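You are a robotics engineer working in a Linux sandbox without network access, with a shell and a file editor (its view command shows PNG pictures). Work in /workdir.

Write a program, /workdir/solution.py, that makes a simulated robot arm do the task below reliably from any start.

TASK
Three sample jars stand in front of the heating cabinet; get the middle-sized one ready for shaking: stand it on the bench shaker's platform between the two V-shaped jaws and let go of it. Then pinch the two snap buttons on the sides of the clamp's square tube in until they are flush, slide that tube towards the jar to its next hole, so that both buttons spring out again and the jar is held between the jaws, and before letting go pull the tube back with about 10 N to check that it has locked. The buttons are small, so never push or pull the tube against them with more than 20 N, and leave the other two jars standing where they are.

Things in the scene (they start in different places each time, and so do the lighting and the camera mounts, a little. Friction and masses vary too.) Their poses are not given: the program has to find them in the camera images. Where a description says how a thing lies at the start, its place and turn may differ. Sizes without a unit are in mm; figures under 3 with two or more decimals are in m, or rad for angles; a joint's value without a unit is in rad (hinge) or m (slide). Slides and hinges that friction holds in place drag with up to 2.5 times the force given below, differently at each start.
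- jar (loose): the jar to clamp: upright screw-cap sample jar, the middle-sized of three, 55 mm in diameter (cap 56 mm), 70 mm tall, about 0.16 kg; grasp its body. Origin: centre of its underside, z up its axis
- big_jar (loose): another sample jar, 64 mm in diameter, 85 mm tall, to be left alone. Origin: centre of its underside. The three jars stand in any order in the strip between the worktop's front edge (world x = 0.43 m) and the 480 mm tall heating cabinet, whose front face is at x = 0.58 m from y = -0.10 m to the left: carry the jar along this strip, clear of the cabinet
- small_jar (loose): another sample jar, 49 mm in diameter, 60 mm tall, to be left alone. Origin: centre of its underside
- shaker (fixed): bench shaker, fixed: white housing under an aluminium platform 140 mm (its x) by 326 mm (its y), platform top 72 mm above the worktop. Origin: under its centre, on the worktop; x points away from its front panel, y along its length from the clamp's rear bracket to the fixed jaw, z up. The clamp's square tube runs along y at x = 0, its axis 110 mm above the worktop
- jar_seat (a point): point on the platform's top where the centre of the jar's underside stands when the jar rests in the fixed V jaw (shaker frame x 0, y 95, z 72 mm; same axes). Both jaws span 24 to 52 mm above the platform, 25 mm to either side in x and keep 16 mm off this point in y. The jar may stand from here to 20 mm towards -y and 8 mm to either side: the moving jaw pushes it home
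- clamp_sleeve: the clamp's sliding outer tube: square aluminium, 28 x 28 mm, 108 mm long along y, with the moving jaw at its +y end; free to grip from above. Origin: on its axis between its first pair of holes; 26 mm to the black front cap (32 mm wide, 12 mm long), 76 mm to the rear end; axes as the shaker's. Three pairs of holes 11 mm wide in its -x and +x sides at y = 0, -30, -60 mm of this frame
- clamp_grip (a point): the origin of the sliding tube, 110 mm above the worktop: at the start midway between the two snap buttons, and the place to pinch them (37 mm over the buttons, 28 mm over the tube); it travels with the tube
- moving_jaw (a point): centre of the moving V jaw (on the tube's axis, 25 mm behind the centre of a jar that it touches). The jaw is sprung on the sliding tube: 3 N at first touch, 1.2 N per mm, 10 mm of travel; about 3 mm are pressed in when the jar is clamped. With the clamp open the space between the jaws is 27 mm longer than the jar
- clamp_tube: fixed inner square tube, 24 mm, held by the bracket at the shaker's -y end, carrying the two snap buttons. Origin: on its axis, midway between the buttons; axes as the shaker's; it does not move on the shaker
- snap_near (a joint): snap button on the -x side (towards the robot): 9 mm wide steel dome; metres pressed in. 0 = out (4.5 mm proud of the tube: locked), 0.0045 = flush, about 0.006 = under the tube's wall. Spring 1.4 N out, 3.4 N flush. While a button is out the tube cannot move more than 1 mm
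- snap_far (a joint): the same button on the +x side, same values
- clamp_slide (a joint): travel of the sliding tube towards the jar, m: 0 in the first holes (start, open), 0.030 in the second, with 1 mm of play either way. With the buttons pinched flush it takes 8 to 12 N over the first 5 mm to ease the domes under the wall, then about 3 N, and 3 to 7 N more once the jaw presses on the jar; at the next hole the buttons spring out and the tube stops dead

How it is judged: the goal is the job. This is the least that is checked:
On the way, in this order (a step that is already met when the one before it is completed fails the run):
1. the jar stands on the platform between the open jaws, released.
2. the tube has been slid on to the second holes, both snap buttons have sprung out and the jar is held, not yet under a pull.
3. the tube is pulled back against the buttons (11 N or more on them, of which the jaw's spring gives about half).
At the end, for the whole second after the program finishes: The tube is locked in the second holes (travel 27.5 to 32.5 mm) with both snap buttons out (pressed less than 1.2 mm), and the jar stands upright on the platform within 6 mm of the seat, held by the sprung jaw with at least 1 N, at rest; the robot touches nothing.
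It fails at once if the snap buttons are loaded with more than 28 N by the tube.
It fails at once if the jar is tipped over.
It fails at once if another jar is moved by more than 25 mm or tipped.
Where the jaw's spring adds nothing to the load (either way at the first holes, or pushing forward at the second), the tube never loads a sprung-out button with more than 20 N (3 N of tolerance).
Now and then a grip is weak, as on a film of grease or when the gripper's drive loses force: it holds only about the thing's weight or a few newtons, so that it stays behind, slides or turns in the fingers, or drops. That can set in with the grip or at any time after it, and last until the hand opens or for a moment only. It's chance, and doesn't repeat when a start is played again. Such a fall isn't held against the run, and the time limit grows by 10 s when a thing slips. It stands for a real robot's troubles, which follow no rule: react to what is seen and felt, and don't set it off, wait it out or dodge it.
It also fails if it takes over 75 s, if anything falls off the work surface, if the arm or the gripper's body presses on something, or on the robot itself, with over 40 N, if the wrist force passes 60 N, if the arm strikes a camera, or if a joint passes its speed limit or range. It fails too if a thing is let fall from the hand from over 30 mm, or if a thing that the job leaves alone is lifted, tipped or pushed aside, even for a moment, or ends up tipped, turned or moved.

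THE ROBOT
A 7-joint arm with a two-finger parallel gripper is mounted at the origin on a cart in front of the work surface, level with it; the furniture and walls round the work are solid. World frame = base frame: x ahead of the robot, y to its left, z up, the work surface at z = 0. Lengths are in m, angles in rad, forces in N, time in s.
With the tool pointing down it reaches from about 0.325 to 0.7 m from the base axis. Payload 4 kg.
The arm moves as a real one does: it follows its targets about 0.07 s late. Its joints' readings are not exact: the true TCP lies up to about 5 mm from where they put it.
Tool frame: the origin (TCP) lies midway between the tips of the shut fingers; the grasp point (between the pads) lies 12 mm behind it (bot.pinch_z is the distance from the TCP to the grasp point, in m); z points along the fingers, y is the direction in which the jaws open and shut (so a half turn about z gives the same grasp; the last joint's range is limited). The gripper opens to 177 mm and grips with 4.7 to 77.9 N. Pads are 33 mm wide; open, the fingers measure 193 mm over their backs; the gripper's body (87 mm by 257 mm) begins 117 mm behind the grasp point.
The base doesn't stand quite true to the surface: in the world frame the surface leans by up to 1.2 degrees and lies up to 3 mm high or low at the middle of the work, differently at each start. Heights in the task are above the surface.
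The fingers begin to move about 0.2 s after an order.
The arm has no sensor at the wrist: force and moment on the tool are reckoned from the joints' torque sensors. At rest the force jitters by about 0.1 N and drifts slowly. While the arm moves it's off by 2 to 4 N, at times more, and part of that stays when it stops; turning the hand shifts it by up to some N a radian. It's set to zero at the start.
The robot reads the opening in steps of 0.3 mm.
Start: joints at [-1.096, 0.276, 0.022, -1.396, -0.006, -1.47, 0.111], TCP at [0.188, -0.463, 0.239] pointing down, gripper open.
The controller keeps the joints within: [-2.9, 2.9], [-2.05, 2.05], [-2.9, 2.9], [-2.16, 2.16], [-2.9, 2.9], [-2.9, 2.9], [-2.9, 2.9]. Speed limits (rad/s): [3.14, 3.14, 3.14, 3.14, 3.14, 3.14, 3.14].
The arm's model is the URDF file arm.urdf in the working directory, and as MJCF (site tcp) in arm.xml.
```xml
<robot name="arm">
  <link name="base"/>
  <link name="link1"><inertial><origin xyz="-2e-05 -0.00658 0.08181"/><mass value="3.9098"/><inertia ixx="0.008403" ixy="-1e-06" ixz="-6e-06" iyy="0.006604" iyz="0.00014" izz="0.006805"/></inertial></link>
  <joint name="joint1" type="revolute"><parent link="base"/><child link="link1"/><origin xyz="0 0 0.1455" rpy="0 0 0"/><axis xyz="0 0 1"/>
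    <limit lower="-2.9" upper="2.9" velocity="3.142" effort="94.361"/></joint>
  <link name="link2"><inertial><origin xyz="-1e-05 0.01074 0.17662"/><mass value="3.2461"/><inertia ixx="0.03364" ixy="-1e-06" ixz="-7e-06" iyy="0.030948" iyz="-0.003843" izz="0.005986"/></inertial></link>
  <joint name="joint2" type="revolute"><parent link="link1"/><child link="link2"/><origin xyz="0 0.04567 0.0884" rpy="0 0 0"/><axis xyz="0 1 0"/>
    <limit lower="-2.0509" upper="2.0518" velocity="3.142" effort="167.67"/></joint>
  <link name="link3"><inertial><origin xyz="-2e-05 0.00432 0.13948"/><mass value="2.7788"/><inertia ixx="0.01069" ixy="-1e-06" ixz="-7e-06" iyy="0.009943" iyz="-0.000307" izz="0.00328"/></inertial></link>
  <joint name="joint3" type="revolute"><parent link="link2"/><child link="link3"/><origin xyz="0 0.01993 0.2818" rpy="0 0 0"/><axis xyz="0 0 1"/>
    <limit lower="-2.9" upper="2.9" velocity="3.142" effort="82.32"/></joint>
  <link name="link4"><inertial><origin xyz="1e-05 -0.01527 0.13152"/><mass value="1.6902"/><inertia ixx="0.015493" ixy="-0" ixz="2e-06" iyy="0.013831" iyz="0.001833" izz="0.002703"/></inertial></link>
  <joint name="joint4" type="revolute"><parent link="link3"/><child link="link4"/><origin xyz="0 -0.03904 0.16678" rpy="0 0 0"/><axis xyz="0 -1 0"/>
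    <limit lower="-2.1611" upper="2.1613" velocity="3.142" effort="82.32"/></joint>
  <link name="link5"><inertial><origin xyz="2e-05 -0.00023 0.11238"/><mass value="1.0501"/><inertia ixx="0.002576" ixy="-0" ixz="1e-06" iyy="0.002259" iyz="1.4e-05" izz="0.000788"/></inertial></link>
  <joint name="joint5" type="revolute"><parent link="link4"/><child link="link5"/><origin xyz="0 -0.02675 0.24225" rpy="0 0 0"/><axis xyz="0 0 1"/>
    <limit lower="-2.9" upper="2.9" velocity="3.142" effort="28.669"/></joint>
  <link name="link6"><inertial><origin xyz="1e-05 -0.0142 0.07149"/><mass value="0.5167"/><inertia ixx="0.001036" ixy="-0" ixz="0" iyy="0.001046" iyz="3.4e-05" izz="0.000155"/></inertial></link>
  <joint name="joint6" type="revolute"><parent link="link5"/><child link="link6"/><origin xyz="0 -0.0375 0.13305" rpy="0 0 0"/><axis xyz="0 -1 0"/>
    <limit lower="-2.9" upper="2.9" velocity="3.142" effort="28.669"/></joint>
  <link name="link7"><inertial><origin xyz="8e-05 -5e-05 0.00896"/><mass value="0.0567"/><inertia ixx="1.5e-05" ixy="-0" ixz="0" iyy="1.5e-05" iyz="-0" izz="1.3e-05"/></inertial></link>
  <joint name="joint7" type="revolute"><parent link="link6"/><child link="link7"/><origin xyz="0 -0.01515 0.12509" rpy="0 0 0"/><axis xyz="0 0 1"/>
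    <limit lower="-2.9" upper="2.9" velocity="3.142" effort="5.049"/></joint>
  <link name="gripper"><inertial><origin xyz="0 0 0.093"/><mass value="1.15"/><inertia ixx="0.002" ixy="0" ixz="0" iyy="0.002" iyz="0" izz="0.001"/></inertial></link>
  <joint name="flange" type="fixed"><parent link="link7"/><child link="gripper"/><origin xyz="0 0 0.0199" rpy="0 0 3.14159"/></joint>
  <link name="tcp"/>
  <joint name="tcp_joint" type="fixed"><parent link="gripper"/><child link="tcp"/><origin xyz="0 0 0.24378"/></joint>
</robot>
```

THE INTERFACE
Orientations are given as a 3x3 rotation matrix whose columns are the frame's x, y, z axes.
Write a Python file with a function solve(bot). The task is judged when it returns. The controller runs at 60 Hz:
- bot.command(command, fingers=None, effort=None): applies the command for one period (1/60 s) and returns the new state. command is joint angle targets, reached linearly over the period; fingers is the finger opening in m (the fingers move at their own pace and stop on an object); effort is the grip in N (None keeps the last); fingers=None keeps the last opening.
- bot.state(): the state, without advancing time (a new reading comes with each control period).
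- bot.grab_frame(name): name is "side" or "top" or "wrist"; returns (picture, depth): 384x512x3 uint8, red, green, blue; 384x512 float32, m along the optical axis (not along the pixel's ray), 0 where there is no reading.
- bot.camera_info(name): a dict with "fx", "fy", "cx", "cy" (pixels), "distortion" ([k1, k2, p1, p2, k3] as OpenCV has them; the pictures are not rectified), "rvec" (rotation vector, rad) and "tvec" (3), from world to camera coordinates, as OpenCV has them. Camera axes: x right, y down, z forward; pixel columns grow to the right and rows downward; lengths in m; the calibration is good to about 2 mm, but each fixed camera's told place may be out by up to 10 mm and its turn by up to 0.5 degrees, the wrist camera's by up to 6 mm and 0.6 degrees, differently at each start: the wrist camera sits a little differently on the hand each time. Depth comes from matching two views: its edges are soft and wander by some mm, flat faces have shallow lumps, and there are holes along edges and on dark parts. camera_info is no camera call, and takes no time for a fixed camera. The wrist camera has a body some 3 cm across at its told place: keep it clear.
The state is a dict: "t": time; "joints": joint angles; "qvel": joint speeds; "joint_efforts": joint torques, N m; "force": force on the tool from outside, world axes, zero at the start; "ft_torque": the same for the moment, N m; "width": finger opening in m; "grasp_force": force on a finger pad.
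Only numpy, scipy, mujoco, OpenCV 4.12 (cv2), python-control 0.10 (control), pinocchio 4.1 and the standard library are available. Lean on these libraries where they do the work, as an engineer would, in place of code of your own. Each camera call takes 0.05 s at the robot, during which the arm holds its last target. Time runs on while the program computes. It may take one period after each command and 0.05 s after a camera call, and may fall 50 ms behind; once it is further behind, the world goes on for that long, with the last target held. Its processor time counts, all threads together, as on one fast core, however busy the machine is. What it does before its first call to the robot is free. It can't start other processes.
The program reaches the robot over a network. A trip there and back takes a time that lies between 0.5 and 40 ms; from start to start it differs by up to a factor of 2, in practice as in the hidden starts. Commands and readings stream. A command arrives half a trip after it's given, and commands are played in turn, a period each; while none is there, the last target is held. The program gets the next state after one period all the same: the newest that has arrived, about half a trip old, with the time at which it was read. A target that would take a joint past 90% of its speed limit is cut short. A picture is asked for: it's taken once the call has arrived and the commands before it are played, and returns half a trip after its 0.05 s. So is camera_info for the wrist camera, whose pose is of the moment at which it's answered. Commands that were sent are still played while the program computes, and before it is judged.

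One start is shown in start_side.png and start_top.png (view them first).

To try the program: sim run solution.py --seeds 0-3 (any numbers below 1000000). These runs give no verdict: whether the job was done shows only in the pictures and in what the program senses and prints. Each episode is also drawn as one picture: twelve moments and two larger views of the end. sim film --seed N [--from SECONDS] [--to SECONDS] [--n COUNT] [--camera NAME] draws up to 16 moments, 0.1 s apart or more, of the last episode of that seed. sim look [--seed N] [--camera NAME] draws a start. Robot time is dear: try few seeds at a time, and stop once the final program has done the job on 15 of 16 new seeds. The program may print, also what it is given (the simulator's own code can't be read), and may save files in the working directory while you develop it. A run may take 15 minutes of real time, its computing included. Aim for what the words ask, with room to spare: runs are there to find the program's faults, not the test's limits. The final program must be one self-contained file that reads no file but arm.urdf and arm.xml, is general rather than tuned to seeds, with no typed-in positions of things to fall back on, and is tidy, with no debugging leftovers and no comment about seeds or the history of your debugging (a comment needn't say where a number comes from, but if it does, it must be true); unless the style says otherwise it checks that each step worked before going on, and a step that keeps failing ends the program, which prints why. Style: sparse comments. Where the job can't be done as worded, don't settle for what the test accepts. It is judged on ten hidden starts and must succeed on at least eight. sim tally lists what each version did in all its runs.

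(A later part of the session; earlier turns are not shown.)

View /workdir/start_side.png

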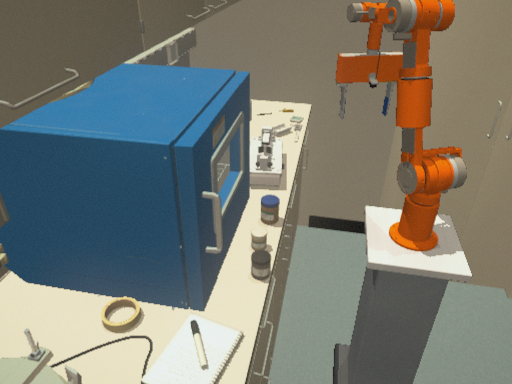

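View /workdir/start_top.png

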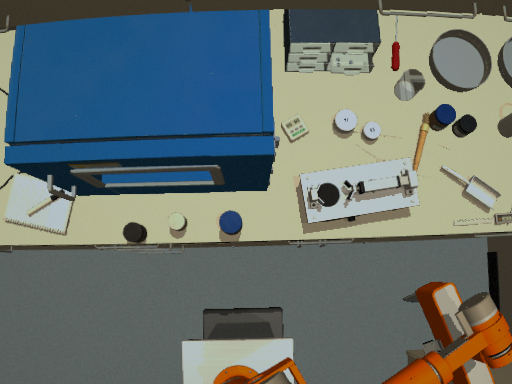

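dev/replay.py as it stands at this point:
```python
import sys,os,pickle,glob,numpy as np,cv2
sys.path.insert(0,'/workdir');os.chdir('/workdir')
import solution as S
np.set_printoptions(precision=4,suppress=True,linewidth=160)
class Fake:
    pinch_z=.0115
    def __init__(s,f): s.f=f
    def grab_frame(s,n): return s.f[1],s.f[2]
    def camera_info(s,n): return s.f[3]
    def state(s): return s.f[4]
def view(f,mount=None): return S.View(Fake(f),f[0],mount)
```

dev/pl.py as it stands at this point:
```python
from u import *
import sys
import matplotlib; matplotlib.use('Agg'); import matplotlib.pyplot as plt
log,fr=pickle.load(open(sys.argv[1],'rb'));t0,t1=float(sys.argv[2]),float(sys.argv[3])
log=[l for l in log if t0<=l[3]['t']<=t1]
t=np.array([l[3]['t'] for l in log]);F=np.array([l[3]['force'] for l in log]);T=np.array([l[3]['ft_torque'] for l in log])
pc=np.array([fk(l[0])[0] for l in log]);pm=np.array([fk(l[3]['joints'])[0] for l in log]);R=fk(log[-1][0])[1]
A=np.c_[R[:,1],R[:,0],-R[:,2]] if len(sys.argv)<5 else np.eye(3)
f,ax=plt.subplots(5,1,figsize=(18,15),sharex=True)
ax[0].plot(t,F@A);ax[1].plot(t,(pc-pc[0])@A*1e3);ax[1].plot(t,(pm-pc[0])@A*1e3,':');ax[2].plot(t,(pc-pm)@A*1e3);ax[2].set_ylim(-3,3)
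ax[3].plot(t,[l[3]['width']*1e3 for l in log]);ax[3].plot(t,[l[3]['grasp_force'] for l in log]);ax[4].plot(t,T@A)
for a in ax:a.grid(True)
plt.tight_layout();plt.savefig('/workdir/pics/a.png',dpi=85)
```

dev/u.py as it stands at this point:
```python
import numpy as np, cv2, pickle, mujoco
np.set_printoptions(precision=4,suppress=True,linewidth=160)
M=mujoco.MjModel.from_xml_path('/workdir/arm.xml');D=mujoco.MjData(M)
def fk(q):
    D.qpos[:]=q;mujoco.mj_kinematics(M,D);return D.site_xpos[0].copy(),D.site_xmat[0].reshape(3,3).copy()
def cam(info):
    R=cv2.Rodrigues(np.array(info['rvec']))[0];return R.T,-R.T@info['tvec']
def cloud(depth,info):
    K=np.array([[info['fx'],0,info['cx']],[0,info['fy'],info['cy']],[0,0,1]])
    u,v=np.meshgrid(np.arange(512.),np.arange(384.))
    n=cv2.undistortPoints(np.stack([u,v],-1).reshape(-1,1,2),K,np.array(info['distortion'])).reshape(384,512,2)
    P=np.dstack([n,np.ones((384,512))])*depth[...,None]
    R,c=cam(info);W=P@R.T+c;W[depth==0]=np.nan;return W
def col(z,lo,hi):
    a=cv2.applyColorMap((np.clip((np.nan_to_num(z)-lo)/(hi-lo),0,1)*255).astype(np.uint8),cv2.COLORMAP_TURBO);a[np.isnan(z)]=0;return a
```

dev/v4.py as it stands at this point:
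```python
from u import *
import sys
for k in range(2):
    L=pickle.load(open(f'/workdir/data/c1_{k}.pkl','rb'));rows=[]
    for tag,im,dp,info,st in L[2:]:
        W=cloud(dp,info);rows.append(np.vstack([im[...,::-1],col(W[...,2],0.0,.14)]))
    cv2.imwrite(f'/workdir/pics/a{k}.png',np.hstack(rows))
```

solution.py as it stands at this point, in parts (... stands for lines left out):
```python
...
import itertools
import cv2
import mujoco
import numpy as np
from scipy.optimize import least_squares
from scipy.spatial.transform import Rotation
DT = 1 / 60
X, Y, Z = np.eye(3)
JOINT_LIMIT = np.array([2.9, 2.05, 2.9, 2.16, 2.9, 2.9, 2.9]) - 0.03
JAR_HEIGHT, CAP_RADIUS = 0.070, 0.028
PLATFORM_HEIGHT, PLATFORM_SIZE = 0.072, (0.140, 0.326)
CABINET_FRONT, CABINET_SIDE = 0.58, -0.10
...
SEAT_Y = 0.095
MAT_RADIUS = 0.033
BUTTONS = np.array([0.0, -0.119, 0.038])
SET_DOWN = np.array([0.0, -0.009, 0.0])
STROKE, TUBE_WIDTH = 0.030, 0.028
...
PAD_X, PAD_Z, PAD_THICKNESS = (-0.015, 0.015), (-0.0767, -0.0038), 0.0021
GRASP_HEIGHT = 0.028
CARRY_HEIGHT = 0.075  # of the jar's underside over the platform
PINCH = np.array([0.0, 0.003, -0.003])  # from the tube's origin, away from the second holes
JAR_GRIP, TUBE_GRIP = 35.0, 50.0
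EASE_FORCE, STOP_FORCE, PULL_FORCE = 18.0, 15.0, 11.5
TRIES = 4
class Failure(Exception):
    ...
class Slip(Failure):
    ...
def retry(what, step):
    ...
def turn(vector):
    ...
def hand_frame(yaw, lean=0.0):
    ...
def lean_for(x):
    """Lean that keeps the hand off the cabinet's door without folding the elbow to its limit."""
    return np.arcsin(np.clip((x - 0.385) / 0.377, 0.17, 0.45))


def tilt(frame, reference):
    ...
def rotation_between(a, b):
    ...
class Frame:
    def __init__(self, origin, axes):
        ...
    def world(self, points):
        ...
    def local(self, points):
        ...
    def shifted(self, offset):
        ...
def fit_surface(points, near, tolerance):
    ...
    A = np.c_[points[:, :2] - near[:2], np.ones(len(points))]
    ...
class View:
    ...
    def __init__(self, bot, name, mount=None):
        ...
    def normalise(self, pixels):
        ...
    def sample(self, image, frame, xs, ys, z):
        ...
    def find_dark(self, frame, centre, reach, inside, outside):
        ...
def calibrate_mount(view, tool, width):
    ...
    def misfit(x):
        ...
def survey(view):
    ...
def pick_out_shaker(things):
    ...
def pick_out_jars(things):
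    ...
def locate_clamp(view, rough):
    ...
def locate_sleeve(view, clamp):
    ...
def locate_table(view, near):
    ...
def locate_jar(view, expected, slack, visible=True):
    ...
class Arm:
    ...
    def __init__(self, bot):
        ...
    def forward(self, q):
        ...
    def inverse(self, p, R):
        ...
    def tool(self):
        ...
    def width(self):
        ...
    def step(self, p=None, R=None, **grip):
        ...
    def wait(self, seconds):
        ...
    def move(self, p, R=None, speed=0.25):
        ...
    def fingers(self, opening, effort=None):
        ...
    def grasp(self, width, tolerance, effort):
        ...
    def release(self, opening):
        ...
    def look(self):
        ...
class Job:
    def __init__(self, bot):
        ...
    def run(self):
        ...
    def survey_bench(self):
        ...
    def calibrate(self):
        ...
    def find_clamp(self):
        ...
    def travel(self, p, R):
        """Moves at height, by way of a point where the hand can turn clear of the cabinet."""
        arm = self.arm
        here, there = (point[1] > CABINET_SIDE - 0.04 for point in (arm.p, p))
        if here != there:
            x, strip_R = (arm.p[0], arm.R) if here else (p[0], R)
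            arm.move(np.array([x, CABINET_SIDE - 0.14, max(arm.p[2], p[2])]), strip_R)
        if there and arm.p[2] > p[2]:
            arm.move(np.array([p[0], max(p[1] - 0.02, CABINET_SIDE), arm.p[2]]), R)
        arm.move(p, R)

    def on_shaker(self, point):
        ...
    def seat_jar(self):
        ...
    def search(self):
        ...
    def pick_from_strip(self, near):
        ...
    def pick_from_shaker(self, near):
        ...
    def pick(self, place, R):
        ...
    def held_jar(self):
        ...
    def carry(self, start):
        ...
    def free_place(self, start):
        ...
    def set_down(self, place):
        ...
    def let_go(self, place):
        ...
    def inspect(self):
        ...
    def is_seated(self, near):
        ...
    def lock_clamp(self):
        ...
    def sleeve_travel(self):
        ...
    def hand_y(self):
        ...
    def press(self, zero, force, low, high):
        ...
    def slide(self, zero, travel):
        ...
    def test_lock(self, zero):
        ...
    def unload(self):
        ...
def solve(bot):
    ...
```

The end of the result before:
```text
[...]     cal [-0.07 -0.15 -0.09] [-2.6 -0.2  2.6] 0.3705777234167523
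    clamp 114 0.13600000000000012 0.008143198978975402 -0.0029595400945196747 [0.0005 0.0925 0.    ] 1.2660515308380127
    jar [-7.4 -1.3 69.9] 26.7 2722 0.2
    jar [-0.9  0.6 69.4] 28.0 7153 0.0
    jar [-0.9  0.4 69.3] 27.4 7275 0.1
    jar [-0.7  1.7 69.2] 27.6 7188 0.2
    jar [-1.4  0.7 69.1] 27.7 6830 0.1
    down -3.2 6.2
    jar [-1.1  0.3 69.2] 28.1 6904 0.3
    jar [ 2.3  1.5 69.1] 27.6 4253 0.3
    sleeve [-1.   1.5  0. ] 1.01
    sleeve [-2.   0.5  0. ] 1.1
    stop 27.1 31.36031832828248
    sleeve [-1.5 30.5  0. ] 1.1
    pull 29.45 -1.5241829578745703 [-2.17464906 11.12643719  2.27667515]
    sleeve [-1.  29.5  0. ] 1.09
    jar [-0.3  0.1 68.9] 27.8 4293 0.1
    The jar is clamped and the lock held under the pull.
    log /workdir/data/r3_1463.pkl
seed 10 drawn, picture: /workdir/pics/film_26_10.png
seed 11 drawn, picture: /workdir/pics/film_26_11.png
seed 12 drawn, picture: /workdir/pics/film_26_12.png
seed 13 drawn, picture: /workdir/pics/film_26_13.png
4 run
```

```bash
cd /workdir; python - <<'E'
s=open('solution.py').read()
s=s.replace("np.clip((x - 0.385) / 0.377, 0.17, 0.45)","np.clip((x - 0.408) / 0.377, 0.05, 0.42)")
s=s.replace('''        if there and arm.p[2] > p[2]:
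            arm.move(np.array([p[0], max(p[1] - 0.02, CABINET_SIDE), arm.p[2]]), R)
''','')
open('solution.py','w').write(s)
E
cd dev; cat > t2.py <<'E'
from replay import *
import itertools
from solution import *
Q0=np.array([-1.096,0.276,0.026,-1.396,-0.006,-1.47,0.111])
body=np.array(list(itertools.product((-.0435,.0435),np.linspace(-.1285,.1285,25),(-.117,-.16,-.2))))
def dist(P,lo,hi): return np.linalg.norm(np.maximum(np.maximum(lo-P,P-hi),0),axis=-1).min()
boxes=[(np.array([.575,-.10,0]),np.array([1,.47,.48])),(np.array([.535,.395,.15]),np.array([.6,.43,.35])),(np.array([.58,-.125,0.03]),np.array([.68,-.1,.45]))]
class Bot:
    pinch_z=.0115
    def __init__(s): s.Q=[Q0]
    def state(s): return dict(joints=s.Q[-1],force=np.zeros(3),width=.1,t=0)
    def command(s,q,**k): s.Q.append(q); return s.state()
worst={}
for jx,jy,sx,sy,yaw,tl in itertools.product((.455,.525),(-.05,.0,.33),(.5,.61),(-.28,-.43),(-.23,.23),(-.028,.028)):
    b=Bot();j=Job(b);a=j.arm;T=turn(Y*tl)
    j.rough=Frame([sx,sy,.072],turn(Z*yaw));j.clamp=c=Frame(j.rough.world(.095*Y),T@j.rough.axes)
    try:
        a.move(j.rough.world([-0.1, -0.03, 0.18]), hand_frame(0.0));a.move(j.rough.world([0.0, -0.01, 0.17]), j.rough.axes @ hand_frame(np.pi / 2))
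        n=np.array([jx,jy,0]);j.travel(n+[-.01,0,.15],hand_frame(0,lean_for(jx)));R=T@hand_frame(0,lean_for(jx))
        a.move(n+.105*Z,R);a.move(n+.02*Z);ab=c.world(SET_DOWN+.103*Z);a.move(np.r_[n[:2],ab[2]]);a.move(np.array([jx,-.05,ab[2]]))
        j.travel(ab,c.axes@hand_frame(np.pi/2,lean_for(jx)));a.move(c.world(SET_DOWN+.02*Z));a.move(c.world(.11*Z));a.move(c.world(BUTTONS+[0,.025,.07]),c.axes@hand_frame(np.pi/2));a.move(c.world(BUTTONS));a.move(c.world(BUTTONS+.055*Y))
    except Failure as e: print('FAIL',jx,jy,sx,sy,yaw,tl,a.p,a.q);continue
    Q=np.array(b.Q);r=dict(q4=2.16-np.abs(Q[:,3]).max(),q4min=np.abs(Q[:,3]).min(),q7=2.9-np.abs(Q[:,6]).max(),v=3.14-np.abs(np.diff(Q,axis=0)).max()*60,body=1,cam=1,wrist=1)
    for q in Q[::4]:
        p,R=a.forward(q)
        for lo,hi in boxes:
            r['body']=min(r['body'],dist(p+body@R.T,lo,hi));r['cam']=min(r['cam'],dist(p+R@[.079,.017,-.212],lo,hi)-.026);r['wrist']=min(r['wrist'],dist(a.data.xpos[5:8],lo,hi)-.06)
    for k,v in r.items():
        if k not in worst or v<worst[k][0]: worst[k]=(v,jx,jy,sx,sy,yaw,tl)
for k,v in worst.items(): print(k,np.array(v))
E
python t2.py; python pl.py ../data/r1_*.pkl 15 35
```

View /workdir/pics/a.png

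```text
FAIL 0.455 -0.05 0.61 -0.43 -0.23 -0.028 [ 0.5804 -0.4388  0.2447] [-0.5762  1.0301  0.026  -0.1044 -0.0246 -2.0071 -1.5542]
FAIL 0.455 -0.05 0.61 -0.43 -0.23 0.028 [ 0.5804 -0.4388  0.2447] [-0.5762  1.0301  0.026  -0.1044 -0.0246 -2.0071 -1.5542]
FAIL 0.455 -0.05 0.61 -0.43 0.23 -0.028 [ 0.5601 -0.4635  0.2476] [-0.6191  1.0566  0.026  -0.0385 -0.0255 -2.0465 -1.4062]
FAIL 0.455 -0.05 0.61 -0.43 0.23 0.028 [ 0.5601 -0.4635  0.2476] [-0.6191  1.0566  0.026  -0.0385 -0.0255 -2.0465 -1.4062]
FAIL 0.455 0.0 0.61 -0.43 -0.23 -0.028 [ 0.5804 -0.4388  0.2447] [-0.5762  1.0301  0.026  -0.1044 -0.0246 -2.0071 -1.5542]
FAIL 0.455 0.0 0.61 -0.43 -0.23 0.028 [ 0.5804 -0.4388  0.2447] [-0.5762  1.0301  0.026  -0.1044 -0.0246 -2.0071 -1.5542]
FAIL 0.455 0.0 0.61 -0.43 0.23 -0.028 [ 0.5601 -0.4635  0.2476] [-0.6191  1.0566  0.026  -0.0385 -0.0255 -2.0465 -1.4062]
FAIL 0.455 0.0 0.61 -0.43 0.23 0.028 [ 0.5601 -0.4635  0.2476] [-0.6191  1.0566  0.026  -0.0385 -0.0255 -2.0465 -1.4062]
FAIL 0.455 0.33 0.61 -0.43 -0.23 -0.028 [ 0.5804 -0.4388  0.2447] [-0.5762  1.0301  0.026  -0.1044 -0.0246 -2.0071 -1.5542]
FAIL 0.455 0.33 0.61 -0.43 -0.23 0.028 [ 0.5804 -0.4388  0.2447] [-0.5762  1.0301  0.026  -0.1044 -0.0246 -2.0071 -1.5542]
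FAIL 0.455 0.33 0.61 -0.43 0.23 -0.028 [ 0.5601 -0.4635  0.2476] [-0.6191  1.0566  0.026  -0.0385 -0.0255 -2.0465 -1.4062]
FAIL 0.455 0.33 0.61 -0.43 0.23 0.028 [ 0.5601 -0.4635  0.2476] [-0.6191  1.0566  0.026  -0.0385 -0.0255 -2.0465 -1.4062]
FAIL 0.525 -0.05 0.61 -0.43 -0.23 -0.028 [ 0.5804 -0.4388  0.2447] [-0.5762  1.0301  0.026  -0.1044 -0.0246 -2.0071 -1.5542]
FAIL 0.525 -0.05 0.61 -0.43 -0.23 0.028 [ 0.5804 -0.4388  0.2447] [-0.5762  1.0301  0.026  -0.1044 -0.0246 -2.0071 -1.5542]
FAIL 0.525 -0.05 0.61 -0.43 0.23 -0.028 [ 0.5601 -0.4635  0.2476] [-0.6191  1.0566  0.026  -0.0385 -0.0255 -2.0465 -1.4062]
FAIL 0.525 -0.05 0.61 -0.43 0.23 0.028 [ 0.5601 -0.4635  0.2476] [-0.6191  1.0566  0.026  -0.0385 -0.0255 -2.0465 -1.4062]
FAIL 0.525 0.0 0.61 -0.43 -0.23 -0.028 [ 0.5804 -0.4388  0.2447] [-0.5762  1.0301  0.026  -0.1044 -0.0246 -2.0071 -1.5542]
FAIL 0.525 0.0 0.61 -0.43 -0.23 0.028 [ 0.5804 -0.4388  0.2447] [-0.5762  1.0301  0.026  -0.1044 -0.0246 -2.0071 -1.5542]
FAIL 0.525 0.0 0.61 -0.43 0.23 -0.028 [ 0.5601 -0.4635  0.2476] [-0.6191  1.0566  0.026  -0.0385 -0.0255 -2.0465 -1.4062]
FAIL 0.525 0.0 0.61 -0.43 0.23 0.028 [ 0.5601 -0.4635  0.2476] [-0.6191  1.0566  0.026  -0.0385 -0.0255 -2.0465 -1.4062]
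FAIL 0.525 0.33 0.61 -0.43 -0.23 -0.028 [ 0.5804 -0.4388  0.2447] [-0.5762  1.0301  0.026  -0.1044 -0.0246 -2.0071 -1.5542]
FAIL 0.525 0.33 0.61 -0.43 -0.23 0.028 [ 0.5804 -0.4388  0.2447] [-0.5762  1.0301  0.026  -0.1044 -0.0246 -2.0071 -1.5542]
FAIL 0.525 0.33 0.61 -0.43 0.23 -0.028 [ 0.5601 -0.4635  0.2476] [-0.6191  1.0566  0.026  -0.0385 -0.0255 -2.0465 -1.4062]
FAIL 0.525 0.33 0.61 -0.43 0.23 0.028 [ 0.5601 -0.4635  0.2476] [-0.6191  1.0566  0.026  -0.0385 -0.0255 -2.0465 -1.4062]
q4 [ 0.047  0.525  0.     0.5   -0.28  -0.23  -0.028]
q4min [ 0.6832  0.455  -0.05    0.61   -0.28    0.23   -0.028 ]
q7 [ 0.4054  0.525  -0.05    0.5    -0.43    0.23   -0.028 ]
v [ 1.2176  0.525   0.      0.5    -0.43   -0.23   -0.028 ]
body [ 0.0015  0.525   0.33    0.5    -0.28    0.23    0.028 ]
cam [-0.018  0.455  0.     0.61  -0.28   0.23   0.028]
wrist [ 0.0215  0.455  -0.05    0.61   -0.28   -0.23    0.028 ]
```

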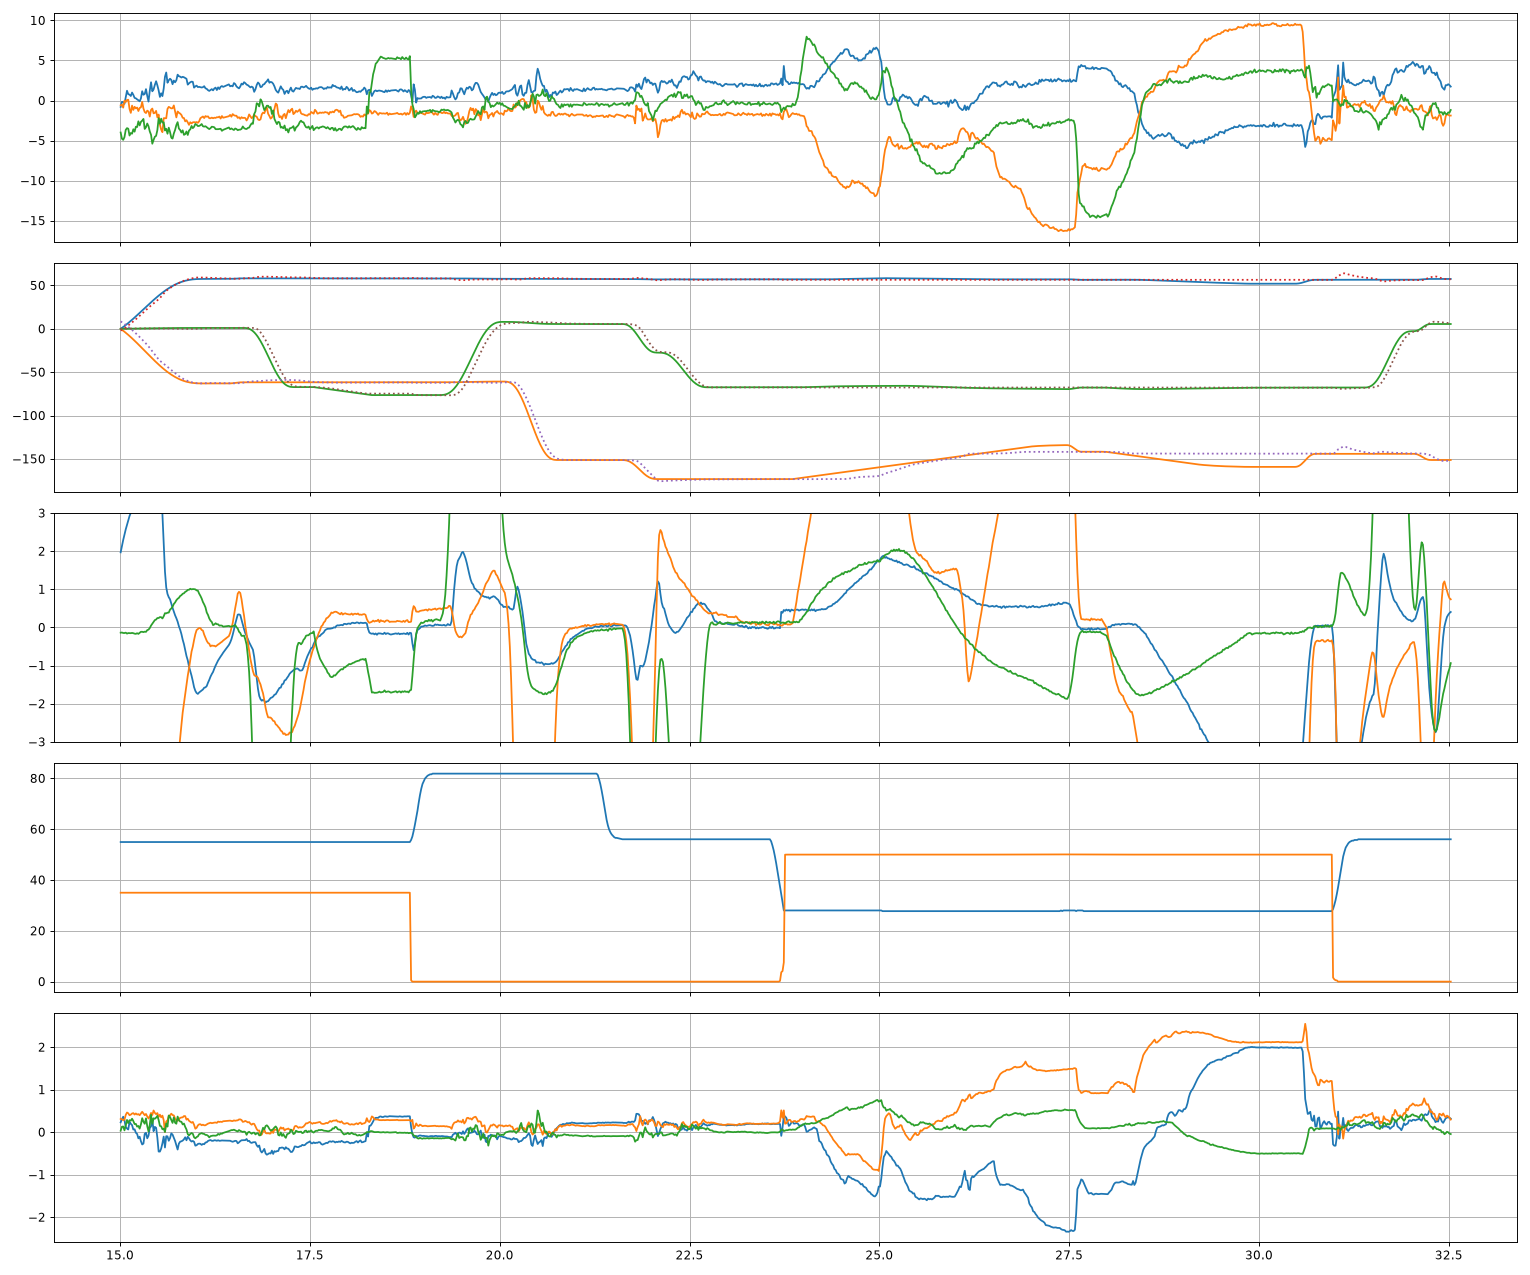

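```bash
cd /workdir/dev; cat > v6.py <<'E'
from u import *
import matplotlib; matplotlib.use('Agg'); import matplotlib.pyplot as plt
f,ax=plt.subplots(2,2,figsize=(14,12))
for k in range(2):
    L=pickle.load(open(f'/workdir/data/c1_{k}.pkl','rb'))
    for tag,im,dp,info,st in (L[4],L[0]):
        W=cloud(dp,info).reshape(-1,3);m=(W[:,1]>-.17)&(W[:,1]<-.05)&(W[:,0]>.55)&(W[:,0]<.8)&(W[:,2]>.02)
        ax[k,0].plot(W[m,1],W[m,2],',');ax[k,1].plot(W[m,0],W[m,1],',')
for a in ax.ravel():a.grid(True)
plt.tight_layout();plt.savefig('/workdir/pics/a.png',dpi=70)
im=np.hstack([cv2.resize(pickle.load(open(f'/workdir/data/c1_{k}.pkl','rb'))[4][1][:130,180:400,::-1],None,fx=3,fy=3) for k in range(2)])
a=cv2.imread('/workdir/pics/a.png');cv2.imwrite('/workdir/pics/a.png',np.vstack([cv2.resize(a,(im.shape[1],900)),im]))
E
python v6.py
```

View /workdir/pics/a.png

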